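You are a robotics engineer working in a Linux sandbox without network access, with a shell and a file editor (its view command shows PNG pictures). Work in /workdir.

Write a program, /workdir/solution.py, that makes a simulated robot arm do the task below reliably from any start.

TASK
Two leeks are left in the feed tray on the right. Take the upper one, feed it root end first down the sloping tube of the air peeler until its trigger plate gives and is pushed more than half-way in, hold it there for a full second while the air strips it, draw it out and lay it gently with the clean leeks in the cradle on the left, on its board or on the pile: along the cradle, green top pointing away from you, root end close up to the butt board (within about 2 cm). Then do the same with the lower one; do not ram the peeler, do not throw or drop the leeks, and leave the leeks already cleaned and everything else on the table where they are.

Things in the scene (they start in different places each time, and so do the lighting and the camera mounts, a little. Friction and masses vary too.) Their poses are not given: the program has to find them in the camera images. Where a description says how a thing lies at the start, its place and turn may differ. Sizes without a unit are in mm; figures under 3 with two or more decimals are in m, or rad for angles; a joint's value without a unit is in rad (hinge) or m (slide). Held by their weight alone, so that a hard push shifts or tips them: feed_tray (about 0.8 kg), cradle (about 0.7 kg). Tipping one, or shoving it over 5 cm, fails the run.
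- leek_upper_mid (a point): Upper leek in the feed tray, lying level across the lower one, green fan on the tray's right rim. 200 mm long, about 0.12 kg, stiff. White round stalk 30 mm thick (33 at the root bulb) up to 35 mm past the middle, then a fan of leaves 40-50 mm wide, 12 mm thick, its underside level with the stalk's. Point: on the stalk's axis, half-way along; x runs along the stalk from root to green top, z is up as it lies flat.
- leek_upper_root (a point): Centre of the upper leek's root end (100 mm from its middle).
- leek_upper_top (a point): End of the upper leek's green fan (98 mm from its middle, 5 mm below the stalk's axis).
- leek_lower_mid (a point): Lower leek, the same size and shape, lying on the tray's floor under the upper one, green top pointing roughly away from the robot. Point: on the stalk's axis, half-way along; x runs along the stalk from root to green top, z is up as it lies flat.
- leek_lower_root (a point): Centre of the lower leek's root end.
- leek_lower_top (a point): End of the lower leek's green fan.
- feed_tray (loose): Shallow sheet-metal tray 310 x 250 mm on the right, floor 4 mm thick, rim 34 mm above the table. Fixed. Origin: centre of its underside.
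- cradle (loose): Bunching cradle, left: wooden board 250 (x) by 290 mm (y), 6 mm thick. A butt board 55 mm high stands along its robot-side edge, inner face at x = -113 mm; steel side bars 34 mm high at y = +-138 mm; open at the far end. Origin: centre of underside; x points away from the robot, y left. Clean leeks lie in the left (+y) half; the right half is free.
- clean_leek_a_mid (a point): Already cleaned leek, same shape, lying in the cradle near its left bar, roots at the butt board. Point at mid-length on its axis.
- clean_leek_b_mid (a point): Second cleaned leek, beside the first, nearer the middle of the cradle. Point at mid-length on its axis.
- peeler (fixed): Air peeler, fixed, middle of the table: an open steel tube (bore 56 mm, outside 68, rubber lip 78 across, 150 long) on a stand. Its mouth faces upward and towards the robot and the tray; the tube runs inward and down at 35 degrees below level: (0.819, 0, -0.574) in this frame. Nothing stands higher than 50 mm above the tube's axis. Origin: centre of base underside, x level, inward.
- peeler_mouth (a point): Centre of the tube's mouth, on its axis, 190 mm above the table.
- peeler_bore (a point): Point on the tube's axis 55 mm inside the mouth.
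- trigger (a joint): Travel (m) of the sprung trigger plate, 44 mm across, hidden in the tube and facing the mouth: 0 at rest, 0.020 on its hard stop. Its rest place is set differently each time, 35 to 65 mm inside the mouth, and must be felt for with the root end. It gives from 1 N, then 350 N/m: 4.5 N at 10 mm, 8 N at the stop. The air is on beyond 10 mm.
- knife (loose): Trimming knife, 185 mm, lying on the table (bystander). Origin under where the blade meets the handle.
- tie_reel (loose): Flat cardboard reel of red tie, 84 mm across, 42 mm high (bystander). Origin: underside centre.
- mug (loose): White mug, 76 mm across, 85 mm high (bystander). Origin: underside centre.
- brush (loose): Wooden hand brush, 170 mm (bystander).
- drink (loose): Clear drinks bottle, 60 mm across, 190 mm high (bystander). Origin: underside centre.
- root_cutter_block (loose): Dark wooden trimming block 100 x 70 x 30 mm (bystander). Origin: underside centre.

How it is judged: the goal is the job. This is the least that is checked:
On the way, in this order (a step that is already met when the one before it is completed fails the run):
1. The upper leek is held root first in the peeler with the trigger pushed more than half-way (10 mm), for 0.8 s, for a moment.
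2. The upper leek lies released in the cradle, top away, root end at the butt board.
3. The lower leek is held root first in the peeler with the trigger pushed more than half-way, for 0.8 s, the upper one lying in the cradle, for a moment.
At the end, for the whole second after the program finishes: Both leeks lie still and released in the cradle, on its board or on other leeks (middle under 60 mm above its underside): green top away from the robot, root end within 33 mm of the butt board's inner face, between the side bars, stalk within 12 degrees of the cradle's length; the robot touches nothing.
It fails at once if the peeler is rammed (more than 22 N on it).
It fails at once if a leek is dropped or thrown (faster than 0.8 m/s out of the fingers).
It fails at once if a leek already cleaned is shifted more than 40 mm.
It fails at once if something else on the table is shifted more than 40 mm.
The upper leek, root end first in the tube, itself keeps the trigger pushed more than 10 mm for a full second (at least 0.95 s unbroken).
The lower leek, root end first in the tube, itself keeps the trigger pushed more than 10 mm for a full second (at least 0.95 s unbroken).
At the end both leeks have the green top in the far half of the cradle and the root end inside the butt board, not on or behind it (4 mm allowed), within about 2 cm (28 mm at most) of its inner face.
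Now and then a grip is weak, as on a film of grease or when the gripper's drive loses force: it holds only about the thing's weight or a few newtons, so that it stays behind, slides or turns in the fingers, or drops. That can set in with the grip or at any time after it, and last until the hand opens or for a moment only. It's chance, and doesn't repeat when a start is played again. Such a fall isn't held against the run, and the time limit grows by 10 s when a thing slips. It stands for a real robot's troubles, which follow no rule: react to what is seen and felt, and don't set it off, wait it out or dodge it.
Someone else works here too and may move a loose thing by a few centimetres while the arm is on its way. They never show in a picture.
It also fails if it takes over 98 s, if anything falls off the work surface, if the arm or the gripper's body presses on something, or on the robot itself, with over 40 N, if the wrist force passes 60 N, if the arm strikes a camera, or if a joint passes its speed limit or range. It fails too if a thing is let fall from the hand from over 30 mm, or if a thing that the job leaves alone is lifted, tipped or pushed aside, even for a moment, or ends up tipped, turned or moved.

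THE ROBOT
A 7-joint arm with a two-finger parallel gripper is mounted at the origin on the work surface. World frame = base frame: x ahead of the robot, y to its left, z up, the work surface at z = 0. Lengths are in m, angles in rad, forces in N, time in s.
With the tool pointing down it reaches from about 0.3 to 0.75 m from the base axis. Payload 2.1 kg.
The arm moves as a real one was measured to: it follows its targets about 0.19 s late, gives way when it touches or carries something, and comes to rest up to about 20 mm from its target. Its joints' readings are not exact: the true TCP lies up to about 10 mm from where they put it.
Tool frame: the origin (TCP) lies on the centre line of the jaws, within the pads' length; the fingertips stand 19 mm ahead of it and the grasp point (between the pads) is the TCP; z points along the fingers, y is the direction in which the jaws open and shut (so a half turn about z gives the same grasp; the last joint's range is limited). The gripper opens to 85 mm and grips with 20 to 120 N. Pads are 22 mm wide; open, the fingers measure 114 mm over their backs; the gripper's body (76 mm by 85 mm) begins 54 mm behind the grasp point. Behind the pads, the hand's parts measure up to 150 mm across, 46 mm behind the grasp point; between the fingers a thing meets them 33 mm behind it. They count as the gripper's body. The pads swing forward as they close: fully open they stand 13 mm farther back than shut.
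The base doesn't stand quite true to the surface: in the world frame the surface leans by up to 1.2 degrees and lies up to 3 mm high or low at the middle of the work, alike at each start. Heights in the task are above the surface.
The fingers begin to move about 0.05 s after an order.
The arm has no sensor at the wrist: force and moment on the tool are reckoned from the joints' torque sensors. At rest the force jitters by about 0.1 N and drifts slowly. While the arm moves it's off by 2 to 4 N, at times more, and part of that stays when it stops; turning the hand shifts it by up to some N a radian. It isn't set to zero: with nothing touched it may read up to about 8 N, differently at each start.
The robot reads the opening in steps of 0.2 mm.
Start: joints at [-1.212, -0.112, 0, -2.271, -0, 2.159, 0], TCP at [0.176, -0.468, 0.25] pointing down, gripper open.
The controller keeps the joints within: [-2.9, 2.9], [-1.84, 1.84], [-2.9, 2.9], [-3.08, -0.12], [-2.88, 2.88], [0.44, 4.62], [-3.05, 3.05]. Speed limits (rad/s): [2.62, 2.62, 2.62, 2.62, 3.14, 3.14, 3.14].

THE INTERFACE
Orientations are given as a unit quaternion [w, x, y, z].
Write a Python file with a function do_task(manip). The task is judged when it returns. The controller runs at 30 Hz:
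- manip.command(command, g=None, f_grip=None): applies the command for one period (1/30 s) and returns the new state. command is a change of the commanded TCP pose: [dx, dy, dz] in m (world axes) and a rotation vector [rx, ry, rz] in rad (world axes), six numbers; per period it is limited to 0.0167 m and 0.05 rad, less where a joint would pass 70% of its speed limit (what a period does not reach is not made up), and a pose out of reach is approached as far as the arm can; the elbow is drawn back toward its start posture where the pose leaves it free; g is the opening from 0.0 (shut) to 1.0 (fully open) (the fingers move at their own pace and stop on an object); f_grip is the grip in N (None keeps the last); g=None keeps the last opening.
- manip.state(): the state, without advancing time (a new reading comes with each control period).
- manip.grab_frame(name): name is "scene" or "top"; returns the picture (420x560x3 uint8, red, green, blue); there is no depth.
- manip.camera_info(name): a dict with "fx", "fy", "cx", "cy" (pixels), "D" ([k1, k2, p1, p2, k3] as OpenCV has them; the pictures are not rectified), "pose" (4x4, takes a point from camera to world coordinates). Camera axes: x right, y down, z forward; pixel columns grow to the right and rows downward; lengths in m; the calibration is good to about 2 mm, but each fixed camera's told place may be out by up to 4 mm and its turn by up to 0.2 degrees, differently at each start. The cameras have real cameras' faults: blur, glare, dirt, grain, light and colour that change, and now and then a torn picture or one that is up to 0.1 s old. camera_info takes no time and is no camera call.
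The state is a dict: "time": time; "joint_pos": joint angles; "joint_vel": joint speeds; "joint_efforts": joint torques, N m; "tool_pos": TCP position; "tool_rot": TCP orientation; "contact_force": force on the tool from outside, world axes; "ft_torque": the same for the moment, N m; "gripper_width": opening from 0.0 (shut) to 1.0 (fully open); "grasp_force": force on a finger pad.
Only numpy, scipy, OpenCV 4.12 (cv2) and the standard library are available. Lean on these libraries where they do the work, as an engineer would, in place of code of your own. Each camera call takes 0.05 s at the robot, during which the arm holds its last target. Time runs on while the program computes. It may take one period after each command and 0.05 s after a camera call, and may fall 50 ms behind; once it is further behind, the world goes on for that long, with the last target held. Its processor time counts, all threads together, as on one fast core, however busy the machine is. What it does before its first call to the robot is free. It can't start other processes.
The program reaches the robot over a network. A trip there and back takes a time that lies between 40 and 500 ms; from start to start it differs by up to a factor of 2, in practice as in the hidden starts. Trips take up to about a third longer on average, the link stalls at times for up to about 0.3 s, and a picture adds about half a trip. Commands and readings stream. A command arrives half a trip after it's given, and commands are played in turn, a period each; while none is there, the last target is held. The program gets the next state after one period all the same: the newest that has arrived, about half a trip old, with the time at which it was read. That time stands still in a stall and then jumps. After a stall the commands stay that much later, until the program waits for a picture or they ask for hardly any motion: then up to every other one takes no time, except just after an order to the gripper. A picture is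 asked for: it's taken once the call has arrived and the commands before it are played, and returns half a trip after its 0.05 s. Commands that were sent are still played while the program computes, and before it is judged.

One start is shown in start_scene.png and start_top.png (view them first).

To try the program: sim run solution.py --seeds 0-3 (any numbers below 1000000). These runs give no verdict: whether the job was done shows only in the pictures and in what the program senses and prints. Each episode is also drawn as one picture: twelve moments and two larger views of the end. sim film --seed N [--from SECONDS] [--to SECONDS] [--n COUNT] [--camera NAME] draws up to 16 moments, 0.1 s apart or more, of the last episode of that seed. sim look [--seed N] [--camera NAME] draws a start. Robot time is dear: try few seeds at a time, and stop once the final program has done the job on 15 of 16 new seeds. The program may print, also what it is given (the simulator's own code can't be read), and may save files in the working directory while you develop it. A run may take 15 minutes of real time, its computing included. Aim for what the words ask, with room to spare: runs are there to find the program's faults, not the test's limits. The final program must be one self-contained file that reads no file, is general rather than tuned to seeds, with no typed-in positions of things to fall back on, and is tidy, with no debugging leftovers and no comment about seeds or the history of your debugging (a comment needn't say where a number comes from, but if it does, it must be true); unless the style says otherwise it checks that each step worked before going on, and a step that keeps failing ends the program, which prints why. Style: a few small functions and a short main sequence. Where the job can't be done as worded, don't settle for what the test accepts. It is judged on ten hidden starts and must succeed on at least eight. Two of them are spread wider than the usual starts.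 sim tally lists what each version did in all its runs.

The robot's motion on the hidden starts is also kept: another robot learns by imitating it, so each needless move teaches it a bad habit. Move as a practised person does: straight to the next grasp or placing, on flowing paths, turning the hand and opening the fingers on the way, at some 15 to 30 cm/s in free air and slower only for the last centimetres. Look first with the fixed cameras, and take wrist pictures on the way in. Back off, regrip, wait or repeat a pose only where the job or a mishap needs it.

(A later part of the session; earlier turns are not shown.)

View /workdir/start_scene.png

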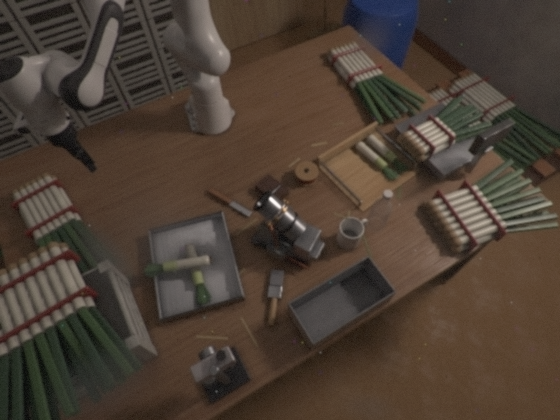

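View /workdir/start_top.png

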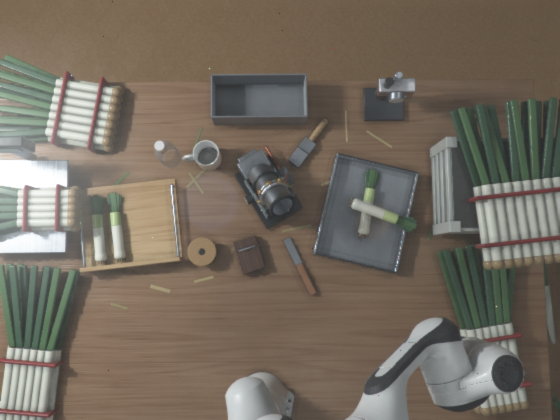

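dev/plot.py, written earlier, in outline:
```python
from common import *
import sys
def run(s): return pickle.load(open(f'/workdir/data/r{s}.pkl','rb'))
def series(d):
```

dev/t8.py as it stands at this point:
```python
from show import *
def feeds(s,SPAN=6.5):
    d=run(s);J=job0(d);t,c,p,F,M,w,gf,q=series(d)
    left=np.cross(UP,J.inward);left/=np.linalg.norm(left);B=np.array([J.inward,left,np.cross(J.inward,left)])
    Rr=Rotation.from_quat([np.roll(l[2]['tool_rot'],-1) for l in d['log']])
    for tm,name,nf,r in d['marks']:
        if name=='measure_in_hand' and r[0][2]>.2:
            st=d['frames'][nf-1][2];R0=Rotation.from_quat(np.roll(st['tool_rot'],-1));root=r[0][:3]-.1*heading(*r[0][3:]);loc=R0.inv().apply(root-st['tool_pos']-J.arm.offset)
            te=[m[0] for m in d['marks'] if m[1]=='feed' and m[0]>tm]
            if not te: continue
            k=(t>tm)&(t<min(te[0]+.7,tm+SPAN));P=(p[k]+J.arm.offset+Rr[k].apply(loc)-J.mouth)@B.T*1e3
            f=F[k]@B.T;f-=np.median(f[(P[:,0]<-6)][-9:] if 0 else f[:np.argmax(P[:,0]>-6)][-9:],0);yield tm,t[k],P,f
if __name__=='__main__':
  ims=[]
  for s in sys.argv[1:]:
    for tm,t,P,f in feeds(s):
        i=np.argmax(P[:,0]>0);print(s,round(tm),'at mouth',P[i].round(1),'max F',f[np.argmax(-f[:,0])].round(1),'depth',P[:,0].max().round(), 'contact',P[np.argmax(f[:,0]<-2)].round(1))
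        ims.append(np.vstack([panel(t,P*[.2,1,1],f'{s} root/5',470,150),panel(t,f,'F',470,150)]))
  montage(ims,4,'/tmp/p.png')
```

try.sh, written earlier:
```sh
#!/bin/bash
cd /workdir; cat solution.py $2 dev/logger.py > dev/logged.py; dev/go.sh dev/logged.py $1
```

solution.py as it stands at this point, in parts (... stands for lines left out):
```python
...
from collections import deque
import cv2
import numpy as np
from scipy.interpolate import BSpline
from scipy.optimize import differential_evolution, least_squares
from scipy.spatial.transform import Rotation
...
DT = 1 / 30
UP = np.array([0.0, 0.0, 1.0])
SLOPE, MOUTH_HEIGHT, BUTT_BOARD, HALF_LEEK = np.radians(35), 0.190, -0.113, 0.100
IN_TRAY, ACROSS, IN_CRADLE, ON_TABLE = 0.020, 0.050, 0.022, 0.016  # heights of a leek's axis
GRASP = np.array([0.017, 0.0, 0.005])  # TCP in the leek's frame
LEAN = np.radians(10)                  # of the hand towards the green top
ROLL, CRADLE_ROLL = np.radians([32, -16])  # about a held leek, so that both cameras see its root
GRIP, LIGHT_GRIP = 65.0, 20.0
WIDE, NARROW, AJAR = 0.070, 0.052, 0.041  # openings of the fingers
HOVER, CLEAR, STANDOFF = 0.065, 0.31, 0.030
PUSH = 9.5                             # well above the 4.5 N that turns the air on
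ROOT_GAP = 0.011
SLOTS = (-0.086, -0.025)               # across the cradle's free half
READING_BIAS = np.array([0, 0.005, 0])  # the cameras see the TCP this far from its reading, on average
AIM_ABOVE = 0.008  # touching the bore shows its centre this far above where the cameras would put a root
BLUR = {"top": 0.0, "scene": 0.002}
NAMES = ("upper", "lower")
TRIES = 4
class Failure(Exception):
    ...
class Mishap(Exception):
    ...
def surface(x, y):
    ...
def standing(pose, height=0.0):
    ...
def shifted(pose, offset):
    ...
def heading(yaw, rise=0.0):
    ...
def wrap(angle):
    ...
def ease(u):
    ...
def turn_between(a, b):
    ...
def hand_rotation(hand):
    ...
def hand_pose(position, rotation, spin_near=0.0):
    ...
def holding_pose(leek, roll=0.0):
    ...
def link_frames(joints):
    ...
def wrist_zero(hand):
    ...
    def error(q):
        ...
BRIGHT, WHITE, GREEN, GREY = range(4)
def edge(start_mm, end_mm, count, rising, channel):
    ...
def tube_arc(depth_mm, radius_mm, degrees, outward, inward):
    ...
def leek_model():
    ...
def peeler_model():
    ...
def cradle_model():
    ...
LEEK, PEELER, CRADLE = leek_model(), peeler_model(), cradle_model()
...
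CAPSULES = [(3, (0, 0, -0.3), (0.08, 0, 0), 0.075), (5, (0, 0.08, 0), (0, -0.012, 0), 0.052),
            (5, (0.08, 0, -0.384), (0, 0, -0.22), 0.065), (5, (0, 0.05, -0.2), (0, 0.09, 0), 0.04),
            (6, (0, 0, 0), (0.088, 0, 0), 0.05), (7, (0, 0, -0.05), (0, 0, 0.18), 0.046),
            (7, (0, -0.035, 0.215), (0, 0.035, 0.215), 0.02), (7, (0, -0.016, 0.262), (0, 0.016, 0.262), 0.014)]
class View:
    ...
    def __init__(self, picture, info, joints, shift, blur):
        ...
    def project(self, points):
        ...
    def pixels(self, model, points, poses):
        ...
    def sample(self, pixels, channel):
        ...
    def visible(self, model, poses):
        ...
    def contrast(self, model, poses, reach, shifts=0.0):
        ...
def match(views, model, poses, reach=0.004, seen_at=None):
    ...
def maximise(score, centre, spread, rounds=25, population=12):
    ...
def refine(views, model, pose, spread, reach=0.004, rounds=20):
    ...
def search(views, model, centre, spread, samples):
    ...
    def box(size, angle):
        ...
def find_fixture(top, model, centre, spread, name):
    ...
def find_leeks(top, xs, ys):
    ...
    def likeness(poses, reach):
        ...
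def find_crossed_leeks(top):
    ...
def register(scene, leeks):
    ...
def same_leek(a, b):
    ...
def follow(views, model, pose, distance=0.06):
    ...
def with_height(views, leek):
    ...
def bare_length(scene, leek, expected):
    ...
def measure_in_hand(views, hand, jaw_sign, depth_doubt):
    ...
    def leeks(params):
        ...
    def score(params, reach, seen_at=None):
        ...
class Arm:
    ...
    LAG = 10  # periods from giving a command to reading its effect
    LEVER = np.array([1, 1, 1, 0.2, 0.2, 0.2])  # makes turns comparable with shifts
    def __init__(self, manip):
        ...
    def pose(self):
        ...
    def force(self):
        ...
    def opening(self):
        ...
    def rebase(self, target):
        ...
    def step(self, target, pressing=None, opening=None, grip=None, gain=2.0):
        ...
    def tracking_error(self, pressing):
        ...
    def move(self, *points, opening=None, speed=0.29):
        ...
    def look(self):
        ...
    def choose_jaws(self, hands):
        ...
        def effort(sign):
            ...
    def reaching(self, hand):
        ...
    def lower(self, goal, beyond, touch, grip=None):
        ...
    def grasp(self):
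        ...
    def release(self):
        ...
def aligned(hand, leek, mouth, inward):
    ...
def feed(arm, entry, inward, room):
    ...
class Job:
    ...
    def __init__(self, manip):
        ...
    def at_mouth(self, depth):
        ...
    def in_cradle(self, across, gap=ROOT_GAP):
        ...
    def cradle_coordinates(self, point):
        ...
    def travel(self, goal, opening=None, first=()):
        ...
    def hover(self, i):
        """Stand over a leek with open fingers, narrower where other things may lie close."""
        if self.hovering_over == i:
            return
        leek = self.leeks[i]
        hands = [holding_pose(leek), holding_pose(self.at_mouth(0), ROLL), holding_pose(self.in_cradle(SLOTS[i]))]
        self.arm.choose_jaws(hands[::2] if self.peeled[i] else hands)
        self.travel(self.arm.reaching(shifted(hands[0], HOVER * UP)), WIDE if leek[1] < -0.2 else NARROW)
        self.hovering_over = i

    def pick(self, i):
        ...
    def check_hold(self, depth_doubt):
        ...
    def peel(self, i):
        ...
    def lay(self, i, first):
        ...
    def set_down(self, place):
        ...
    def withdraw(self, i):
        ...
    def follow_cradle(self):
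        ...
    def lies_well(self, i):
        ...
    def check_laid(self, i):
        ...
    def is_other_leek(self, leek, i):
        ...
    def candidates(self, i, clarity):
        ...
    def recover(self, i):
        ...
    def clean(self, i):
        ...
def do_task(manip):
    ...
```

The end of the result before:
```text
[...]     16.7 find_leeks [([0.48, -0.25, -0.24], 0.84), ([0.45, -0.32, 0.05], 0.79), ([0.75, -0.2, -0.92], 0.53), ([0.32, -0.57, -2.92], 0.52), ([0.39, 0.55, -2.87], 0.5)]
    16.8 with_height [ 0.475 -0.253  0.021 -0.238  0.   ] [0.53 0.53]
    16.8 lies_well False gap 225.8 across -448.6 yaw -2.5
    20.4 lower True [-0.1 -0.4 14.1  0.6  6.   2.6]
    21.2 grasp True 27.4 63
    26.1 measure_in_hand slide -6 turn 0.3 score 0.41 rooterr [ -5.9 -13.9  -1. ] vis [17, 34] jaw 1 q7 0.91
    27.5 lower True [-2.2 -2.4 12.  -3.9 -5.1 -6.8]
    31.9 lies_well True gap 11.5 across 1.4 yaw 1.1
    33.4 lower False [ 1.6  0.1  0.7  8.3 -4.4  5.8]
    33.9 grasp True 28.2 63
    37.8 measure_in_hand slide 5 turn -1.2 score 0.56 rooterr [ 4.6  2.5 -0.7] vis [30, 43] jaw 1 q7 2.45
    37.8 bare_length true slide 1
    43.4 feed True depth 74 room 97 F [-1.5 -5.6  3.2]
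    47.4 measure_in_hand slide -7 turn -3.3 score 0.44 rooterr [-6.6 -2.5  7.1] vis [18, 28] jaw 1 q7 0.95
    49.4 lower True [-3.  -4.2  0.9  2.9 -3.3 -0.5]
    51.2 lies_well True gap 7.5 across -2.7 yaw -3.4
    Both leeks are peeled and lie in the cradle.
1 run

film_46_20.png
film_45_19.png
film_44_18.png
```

```bash
cd /workdir; sim film --seed 20 --from 13.5 --to 28.5 --n 16; cd dev; python3 - <<'E'
from plot import *
t,c,p,F,M,w,gf,q=series(run(18));k=(t>6.9)&(t<7.8);print(np.c_[t,w,gf][k].round(1).T)
E
```

```text
picture: /workdir/pics/part_0_20.png
[[ 6.9  7.   7.   7.   7.   7.1  7.1  7.1  7.2  7.2  7.2  7.3  7.3  7.4
   7.4  7.4  7.4  7.5  7.5  7.6  7.6  7.6  7.6  7.7  7.7  7.7  7.8]
 [28.2 28.2 28.2 28.2 28.2 28.2 28.2 28.2 28.2 28.2 28.2 28.2 28.2 29.8
  30.  30.  30.  30.  30.  30.  30.  30.  30.  28.4 28.2 28.2 28.2]
 [62.5 62.5 62.5 62.6 62.6 62.6 62.6 62.6 62.6 62.6 62.6 62.6 62.6 16.3
  14.9 14.7 14.7 14.7 14.7 14.7 14.7 14.7 14.7 62.6 62.5 62.5 62.5]]
```

View /workdir/pics/part_0_20.png

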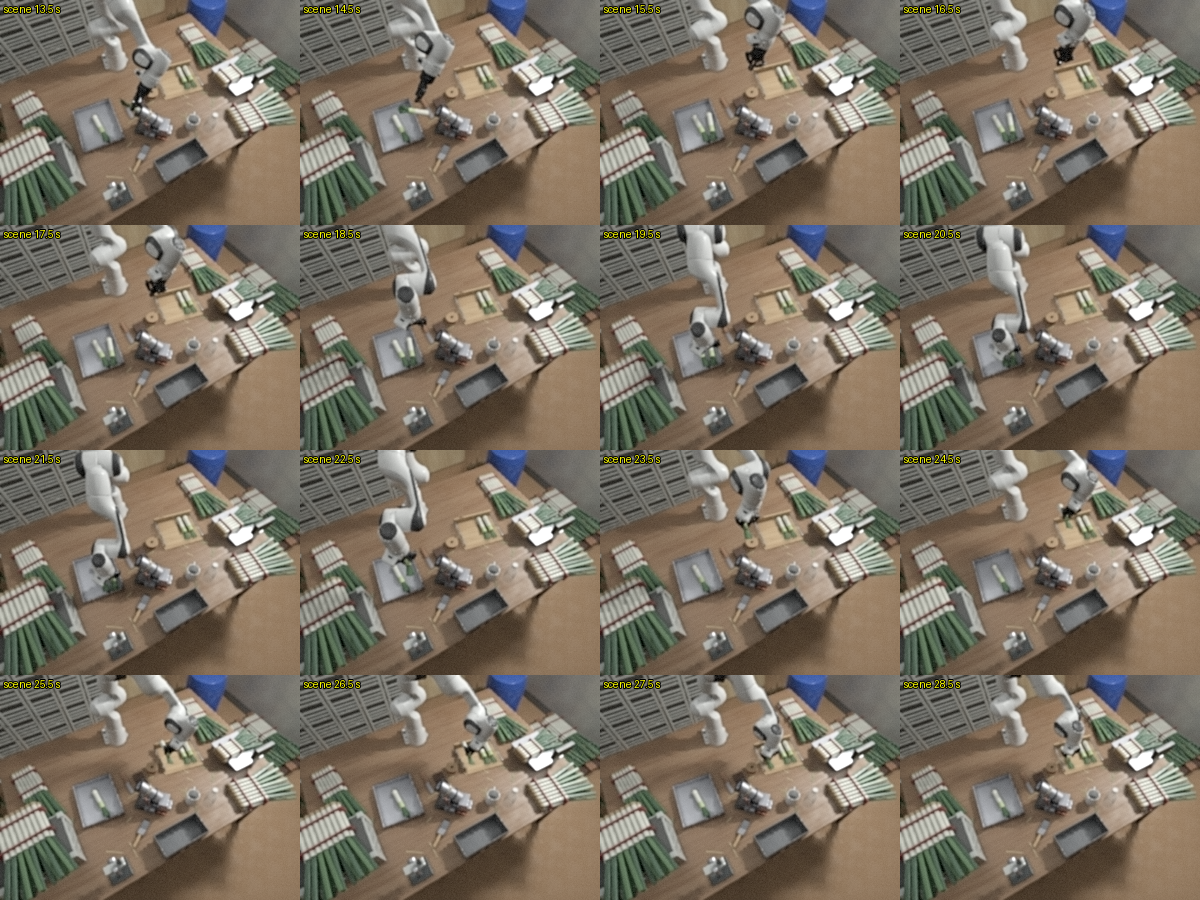

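```bash
cd /workdir; python3 - <<'E'
s=open('solution.py').read()
def rep(a,b):
    global s
    assert s.count(a)==1,a
    s=s.replace(a,b)
rep("WIDE if leek[1] < -0.2 else NARROW)","NARROW if self.just_found else WIDE)")
rep("Stand over a leek with open fingers, narrower where other things may lie close.","Stand over a leek with open fingers, narrower after a mishap, when other things may lie close.")
open('solution.py','w').write(s)
E
cat > dev/weak.py <<'E'
_step0=Arm.step
def _step(self,target,pressing=None,opening=None,grip=None,gain=2.0):
    S=self.__dict__;p=self.state['tool_pos']
    if self.holding and not S.get('fired') and WHEN(self,p):
        S['fired']=1;S['on']=1;S['w']=self.opening+.0016;print(_t(),'INJECT',p.round(2))
    if S.get('on'):
        if opening is not None or not self.holding: S['on']=0
        else:
            S['on']+=1;f=self.state['grasp_force']
            if S['on']>8: S['w']+=np.clip(f-GOAL,-3,12)*(5e-6 if f>0.05 else 3e-5)
            opening=S['w']
            if S['on']>TICKS: opening=0.;S['on']=0
    return _step0(self,target,pressing,opening,grip,gain)
Arm.step=_step
E
mk(){ (cat dev/weak.py; echo "WHEN=lambda a,p: $2; TICKS=$3; GOAL=$4") > dev/f_$1.py; }
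mk D "p[2]>.06" 9999 1.3; mk E "p[2]>.2 and np.linalg.norm(a.force)>7" 9999 1.3; mk G "p[1]>0.0 and p[2]>.28" 9999 1.1
(cat dev/fault.py; echo "WHEN=lambda a,p: p[2]>.2 and a.state['time']>10 and np.linalg.norm(a.force-a.__dict__.setdefault('f0',a.force))>4; TICKS=20; EXTRA=.04") > dev/f_C.py
F="grep -v -e register -e drawn"
dev/try.sh 21 dev/f_D.py | $F;  dev/try.sh 22 dev/f_E.py | $F; dev/try.sh 23 dev/f_G.py | $F;dev/try.sh 0 dev/f_C.py | $F; ls -t pics | head -4
```

```text
seed 21: ran (61.31 s, 2.26 s of it while the program computed)
  peaks (forces smoothed over 0.04 s; joint_speed as a share of its limit): {'wrist_N': 11.67, 'joint_speed': 0.59}
  printed:
    4.5 lower False [  1.4  -0.4   0.8   0.9   0.8 -11.2]
    5.0 grasp True 28.1 64
    5.6 INJECT [ 0.43 -0.36  0.06]
    8.2 measure_in_hand slide -34 turn 19.6 score 0.17 rooterr [-25.3   9.8 -61.2] vis [37, 49] jaw 1 q7 2.28
    8.8 measure_in_hand slide -33 turn 22.5 score 0.16 rooterr [-21.7  11.5 -65.1] vis [35, 49] jaw 1 q7 2.29
    11.6 measure_in_hand slide -23 turn 62.5 score 0.29 rooterr [  52.5    3.4 -124.5] vis [12, 39] jaw 1 q7 1.10
    12.9 lower True [ 0.4  2.5 20.4 14.9 13.6  2.7]
    The upper leek: the leek shifted in the fingers or would not go in.
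    14.7 with_height [ 0.406 -0.362  0.055 -2.099  0.332] [0.41 0.49]
    14.7 lies_well False gap 73.2 across -610.3 yaw -122.7
    16.1 follow leek [0. 0. 0. 0. 0.] [0.32 0.32]
    17.5 lower False [-2.   2.2  0.9  1.2 -0.4 -0.4]
    17.9 grasp True 27.6 63
    20.8 measure_in_hand slide 5 turn -1.4 score 0.49 rooterr [ 5.5  0.3 -2.7] vis [30, 47] jaw 1 q7 2.41
    20.8 bare_length true slide 5
    26.1 feed True depth 70 room 93 F [-8.6 -6.6  6.7]
    30.4 measure_in_hand slide -3 turn -5.2 score 0.48 rooterr [-2.2  0.8 10.2] vis [20, 37] jaw 1 q7 0.68
    31.5 lower True [  4.9  -5.4  18.4 -13.4  -2.8  -0.7]
    35.7 follow leek [ 7.  1.  0. 77.  0.] [0.42 0.54]
    35.7 lies_well True gap 18.2 across 0.5 yaw 4.2
    37.2 lower False [ 0.9  1.3  1.2  9.2 -5.8 -2.1]
    37.7 grasp True 28.1 64
    The lower leek: the leek slipped out of the fingers.
    40.1 with_height [ 0.498 -0.27   0.021 -0.586  0.   ] [0.45 0.45]
    40.1 lies_well False gap 34.2 across -583.0 yaw -36.1
    43.1 lower False [-0.1  0.3  1.9 -0.2  0.2  0.6]
    43.5 grasp True 28.1 64
    46.8 measure_in_hand slide 4 turn 2.4 score 0.52 rooterr [  4.1  -0.5 -10.8] vis [26, 44] jaw 1 q7 2.39
    46.8 bare_length true slide 4
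    52.1 feed True depth 72 room 94 F [-8.6 -5.8  7.5]
    56.3 measure_in_hand slide -1 turn 1.5 score 0.44 rooterr [-0.6 -0.2 -4. ] vis [22, 37] jaw 1 q7 0.72
    58.0 lower True [-1.7 -2.7 10.3  4.3  0.4  2.2]
    59.9 lies_well True gap 10.0 across -0.1 yaw -2.5
    Both leeks are peeled and lie in the cradle.
1 run

seed 22: ran (68.66 s, 2.15 s of it while the program computed)
  peaks (forces smoothed over 0.04 s; joint_speed as a share of its limit): {'wrist_N': 11.77, 'joint_speed': 0.68}
  printed:
    4.2 lower False [ 1.9 -1.6  2.   1.4  0.1 -5.2]
    4.7 grasp True 28.6 45
    8.3 measure_in_hand slide 9 turn -0.5 score 0.54 rooterr [ 8.9 -5.2 -3.6] vis [27, 42] jaw 1 q7 2.78
    8.3 bare_length true slide 5
    11.9 INJECT [ 0.57 -0.12  0.23]
    13.8 feed False depth 96 room 93 F [-5.6 -2.  -0.7]
    18.3 measure_in_hand slide -6 turn 41.4 score 0.24 rooterr [ 24.8  -9.5 -81.4] vis [9, 31] jaw 1 q7 0.57
    18.9 measure_in_hand slide -5 turn 41.3 score 0.23 rooterr [ 25.3 -12.4 -81.2] vis [9, 32] jaw 1 q7 0.57
    21.2 lower False [ 0.9 -1.  -9.1 -4.6 -3.3 -3.2]
    The upper leek: the leek shifted in the fingers or would not go in.
    23.3 with_height [ 0.393 -0.44   0.052 -1.53   0.   ] [0.2 0.2]
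    23.4 find_leeks [([0.42, 0.38, 0.11], 0.91), ([0.41, 0.43, 0.14], 0.9), ([0.49, -0.11, 2.24], 0.83), ([0.46, -0.35, -0.02], 0.71), ([0.2, -0.59, 0.2], 0.63)]
    23.4 with_height [0.421 0.378 0.015 0.113 0.   ] [0.54 0.54]
    23.5 with_height [0.41  0.426 0.015 0.143 0.   ] [0.52 0.52]
    23.5 with_height [ 0.488 -0.112  0.02   2.236  0.   ] [0.58 0.58]
    23.5 lies_well False gap 159.8 across -370.2 yaw 120.0
    27.9 lower False [ 1.2  0.1  0.8  1.   2.  -1.1]
    28.3 grasp True 27.9 66
    31.6 measure_in_hand slide 7 turn -0.9 score 0.47 rooterr [  6.9 -10.8  -3.8] vis [26, 41] jaw -1 q7 -0.33
    31.6 bare_length true slide 4
    37.0 feed True depth 77 room 94 F [-7.3 -4.8  3.7]
    41.2 measure_in_hand slide -9 turn 0.3 score 0.44 rooterr [-9.3  1.8  0. ] vis [25, 35] jaw -1 q7 -2.50
    42.8 lower True [-3.4 -2.5  8.3 -3.4 -4.2  1.7]
    47.8 follow leek [  0. -17.   0. -64.   0.] [0.22 0.53]
    47.8 lies_well True gap 9.1 across -16.6 yaw -3.7
    49.3 lower False [ 1.2  1.4  1.   9.2 -5.6 -5.2]
    49.7 grasp True 27.9 64
    53.6 measure_in_hand slide 6 turn -5.0 score 0.55 rooterr [ 6.7 -7.1  6.7] vis [26, 41] jaw 1 q7 2.77
    53.6 bare_length true slide 6
    59.1 feed True depth 77 room 92 F [-9.1 -3.   3.2]
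    63.3 measure_in_hand slide -12 turn -1.1 score 0.40 rooterr [-11.8  -1.4   2.5] vis [25, 36] jaw 1 q7 0.70
    65.2 lower True [-1.7 -1.6  1.5  6.  -1.3 -0.2]
    67.3 lies_well True gap 11.8 across -0.6 yaw -3.2
    Both leeks are peeled and lie in the cradle.
1 run

seed 23: ran (83.53 s, 2.46 s of it while the program computed)
  peaks (forces smoothed over 0.04 s; joint_speed as a share of its limit): {'wrist_N': 12.14, 'joint_speed': 0.59}
  printed:
    4.7 lower False [ 2.  -1.   1.4  1.1  0.6 -9.6]
    5.2 grasp True 28.1 64
    8.7 measure_in_hand slide 5 turn -2.9 score 0.57 rooterr [ 5.2 -4.3  1.5] vis [32, 43] jaw 1 q7 2.35
    8.7 bare_length true slide 2
    14.2 feed True depth 72 room 96 F [-12.2  -6.3   8.4]
    15.7 INJECT [0.43 0.   0.31]
    18.8 measure_in_hand slide -5 turn 32.1 score 0.48 rooterr [ 13.7  -7.4 -76.8] vis [35, 41] jaw 1 q7 0.51
    19.7 lower True [ 10.8  -3.7  24.7 -23.7  -6.4  -4. ]
    24.1 follow leek [ 12.   3.   0. 146.   0.] [0.3  0.55]
    24.1 lies_well False gap 25.1 across 1.0 yaw 8.6
    The upper leek: the leek does not lie well in the cradle.
    25.6 with_height [0.602 0.262 0.019 0.296 0.   ] [0.55 0.55]
    25.6 lies_well False gap 24.8 across 1.4 yaw 8.9
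    30.7 lower False [ 1.6 -0.7  0.8 -8.4 -3.9 -1. ]
    31.1 grasp True 28.1 64
    33.0 follow cradle [-1.  3.  0. -1.] [0.42 0.53]
    33.0 measure_in_hand slide -1 turn -0.8 score 0.49 rooterr [-0.9  5.1  1.6] vis [30, 40] jaw 1 q7 0.41
    34.6 lower True [-1.2  3.1  1.6 -8.1 -0.1 -0.4]
    39.1 lies_well True gap 9.4 across -3.0 yaw -3.4
    40.6 lower False [-1.1  1.   9.8  4.5 -4.2  9.8]
    41.4 grasp True 28.1 64
    45.4 measure_in_hand slide 5 turn -2.4 score 0.58 rooterr [ 5.4 -5.   0.4] vis [30, 44] jaw 1 q7 2.51
    45.4 bare_length true slide 4
    47.5 feed False depth 4 room 94 F [-9.6 -6.1  9.3]
    50.0 measure_in_hand slide 7 turn -2.3 score 0.58 rooterr [ 7.3 -3.5  0.2] vis [29, 43] jaw 1 q7 2.56
    50.0 bare_length true slide 6
    52.6 feed False depth 6 room 92 F [-11.2  -5.1   7.8]
    57.8 measure_in_hand slide 0 turn 1.5 score 0.43 rooterr [ 0.6 13.2 -3. ] vis [8, 16] jaw 1 q7 -0.28
    59.8 lower True [ 1.3 -0.1  2.   4.  -3.7  2.7]
    The lower leek: the leek shifted in the fingers or would not go in.
    61.8 with_height [ 0.496 -0.282  0.021 -0.285  0.   ] [0.52 0.52]
    61.8 lies_well False gap -147.3 across -586.0 yaw -24.3
    64.3 lower False [-2.6  0.3  0.8 -4.7  4.   2.7]
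    64.8 grasp True 27.9 64
    68.3 measure_in_hand slide 8 turn -1.9 score 0.59 rooterr [ 8.5 -4.8 -0.2] vis [30, 43] jaw 1 q7 2.45
    68.3 bare_length true slide 6
    73.8 feed True depth 73 room 92 F [-13.1  -8.1   8.9]
    78.5 measure_in_hand slide -7 turn -1.7 score 0.47 rooterr [-6.5 -1.8  3.3] vis [26, 40] jaw 1 q7 0.55
    80.2 lower True [ 0.5  0.6  1.4 11.8  1.7  0.8]
    82.1 follow leek [   5.   -1.    0. -126.    0.] [0.44 0.54]
    82.1 lies_well True gap 16.1 across -1.4 yaw -7.1
    Both leeks are peeled and lie in the cradle.
1 run

seed 0: ran (28.33 s, 1.86 s of it while the program computed)
  peaks (forces smoothed over 0.04 s; joint_speed as a share of its limit): {'wrist_N': 57.53, 'joint_speed': 0.67}
  printed:
    4.5 lower False [ 2.  -1.4  1.4  1.6  0.2 -7. ]
    5.0 grasp True 28.1 64
    8.3 measure_in_hand slide 4 turn -0.5 score 0.58 rooterr [ 4.5 -5.2 -1.1] vis [21, 45] jaw 1 q7 2.60
    8.3 bare_length true slide 2
    11.3 INJECT [ 0.57 -0.17  0.24]
    The upper leek: the leek slipped out of the fingers.
    14.2 with_height [ 0.47  -0.419  0.052 -1.56   0.   ] [0.15 0.15]
    14.4 find_leeks [([0.57, -0.17, -0.55], 0.9), ([0.53, 0.37, -0.01], 0.88), ([0.53, 0.42, 0.06], 0.87), ([0.49, -0.33, -0.03], 0.78), ([0.39, 0.56, -2.86], 0.47)]
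    14.4 with_height [ 0.565 -0.174  0.021 -0.553  0.   ] [0.61 0.61]
    14.4 lies_well False gap 46.6 across -421.1 yaw -33.6
    17.8 lower True [ -3.6  -7.8 124.5  -7.2  -1.    6.7]
    The upper leek: the fingers met something above the leek.
    19.5 with_height [ 0.569 -0.176  0.021 -0.54   0.   ] [0.52 0.52]
    19.5 lies_well False gap 49.7 across -422.9 yaw -32.9
    21.3 lower True [ -7.5  -5.1 125.7   2.    7.4 -10.4]
    The upper leek: the fingers met something above the leek.
    23.1 with_height [ 0.567 -0.178  0.021 -0.549  0.   ] [0.47 0.47]
    23.1 lies_well False gap 48.2 across -424.6 yaw -33.3
    25.3 lower True [ -3.   -4.8 126.6  -7.4  -9.1  -3.1]
    The upper leek: the fingers met something above the leek.
    26.9 with_height [ 0.569 -0.176  0.021 -0.549  0.   ] [0.53 0.53]
    26.9 lies_well False gap 50.0 across -423.2 yaw -33.4
    Stopped: the upper leek went wrong 4 times.
1 run

film_50_0.png
film_49_23.png
film_48_22.png
film_47_21.png
```

```bash
cd /workdir; sim film --seed 0 --from 10.5 --to 19 --n 12; sim film --seed 23 --from 17 --to 22 --n 8;  cd dev; python3 t8.py 23; python3 - <<'E'
from plot import *
ims=[]
for s,te in ((21,31.5),(21,58),(22,42.8),(23,19.7),(23,40.6),(15,20.8),(20,27.5),(18,21.3)):
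    t,c,p,F,M,w,gf,q=series(run(s));k=(t>te-1.7)&(t<te+.6)
    ims.append(np.vstack([panel(t[k],(p[k]-p[k][-1])*1e3,f'{s}',470,170),panel(t[k],F[k],'F',470,170),panel(t[k],gf[k],'gf',470,100)]))
montage(ims,4,'/tmp/m0.png')
t,c,p,F,M,w,gf,q=series(run(21));k=(t>37.4)&(t<39.2);print(np.c_[t,w,gf,p[:,2]*1e3][k][::2].round(1).T)
E
```

View /tmp/m0.png

View /tmp/p.png

```text
picture: /workdir/pics/part_1_0.png
picture: /workdir/pics/part_2_23.png
23 9 at mouth [ 1.2 -0.2 -0.4] max F [-10.3   3.3   1.6] depth 72.0 contact [54.7  0.5 -0.3]
23 45 at mouth [ 0.  -4.5  2.4] max F [-9.7  1.5  2.7] depth 3.0 contact [ 2.9 -4.9  1.6]
23 50 at mouth [ 1.1 -3.6  0.2] max F [-11.5   4.2   2.6] depth 6.0 contact [ 5.5 -4.2 -0.8]
23 68 at mouth [ 0.7 -1.6  0.5] max F [-11.9   2.8   1. ] depth 72.0 contact [56.6  0.4 -0.6]
[[ 37.4  37.5  37.6  37.6  37.7  37.8  37.8  37.9  38.   38.   38.1  38.2
   38.2  38.3  38.4  38.4  38.5  38.6  38.6  38.7  38.8  38.8  38.9  39.
   39.   39.1  39.2]
 [ 66.5  55.8  45.8  35.8  28.1  28.1  28.1  27.9  29.4  29.6  29.6  29.6
   29.6  29.6  29.6  26.9  18.8   5.5   0.    0.    0.    0.    0.    0.
    0.    0.    0. ]
 [  0.    0.    4.2   4.7  64.9  65.5  65.5  66.7   9.8   6.9   6.3   5.
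    4.    3.9   5.5   5.6   0.    0.    0.    0.    0.    0.    0.    0.
    0.    0.    0. ]
 [ 25.7  25.4  26.2  27.5  28.4  28.4  28.3  28.3  28.2  28.2  28.2  28.4
   29.1  31.   36.5  48.2  59.8  83.9 105.7 128.3 150.  167.5 178.7 184.3
  186.7 188.1 191.6]]
```

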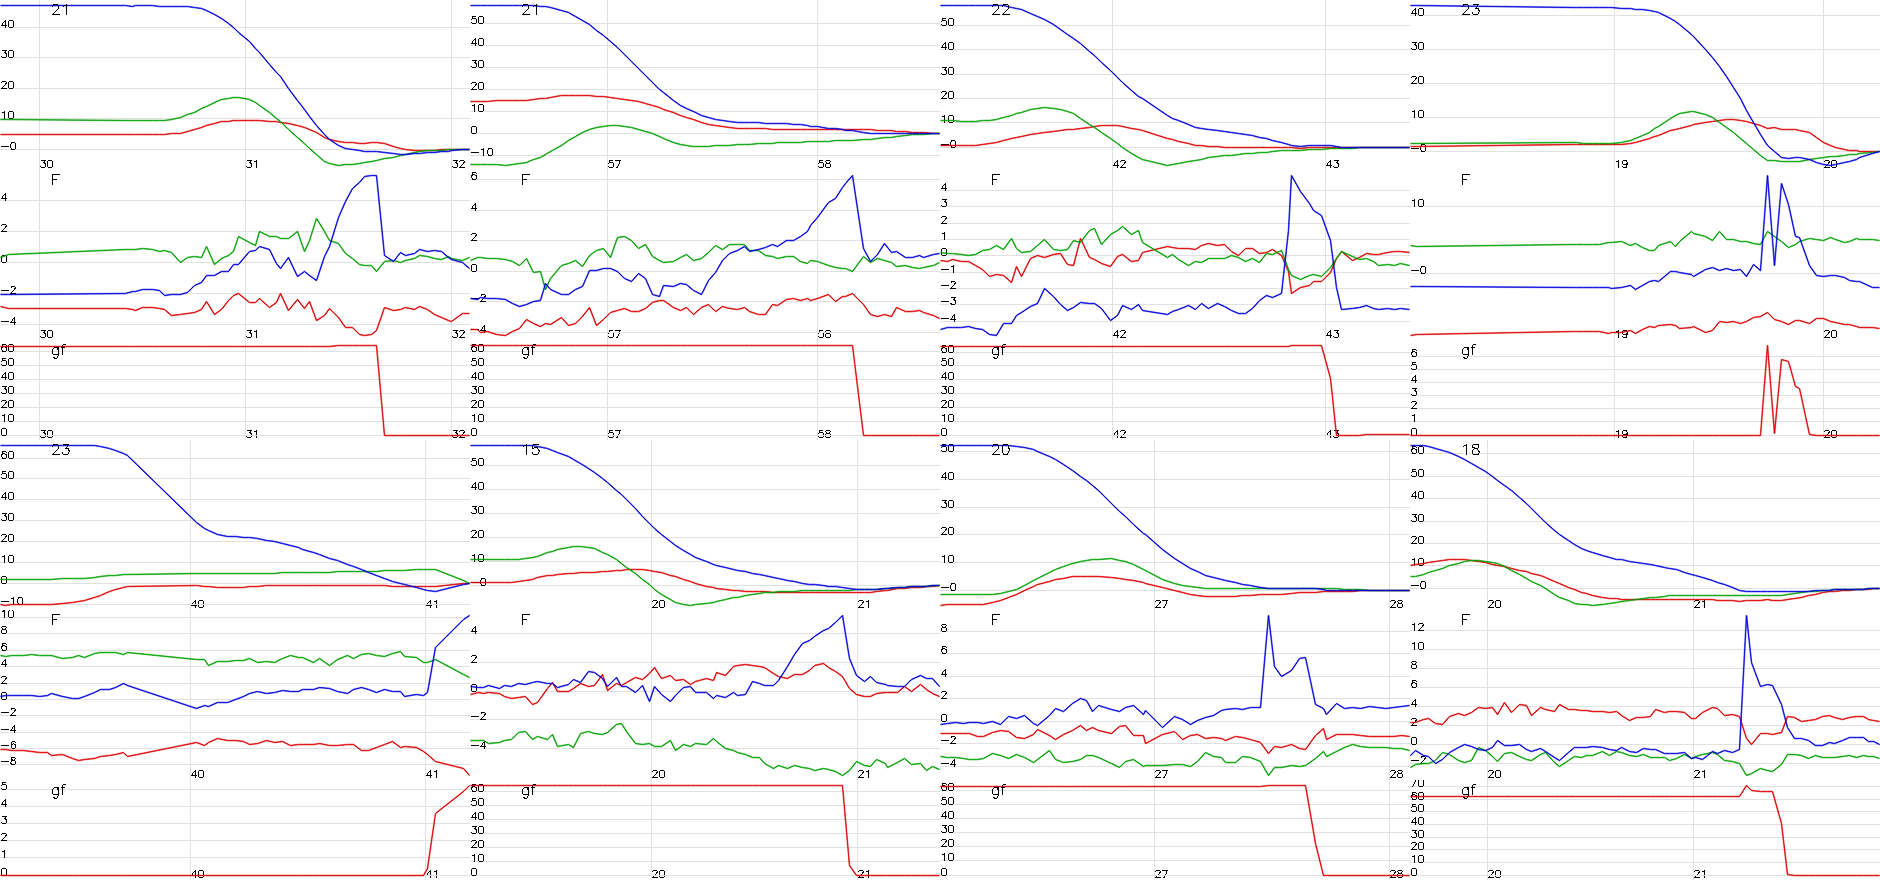

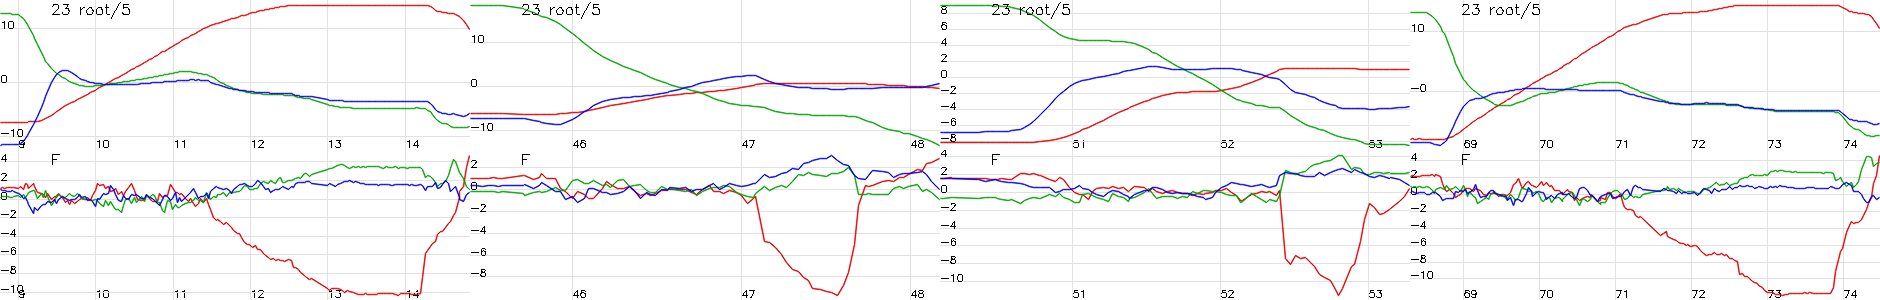

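View /workdir/pics/part_1_0.png

View /workdir/pics/part_2_23.png

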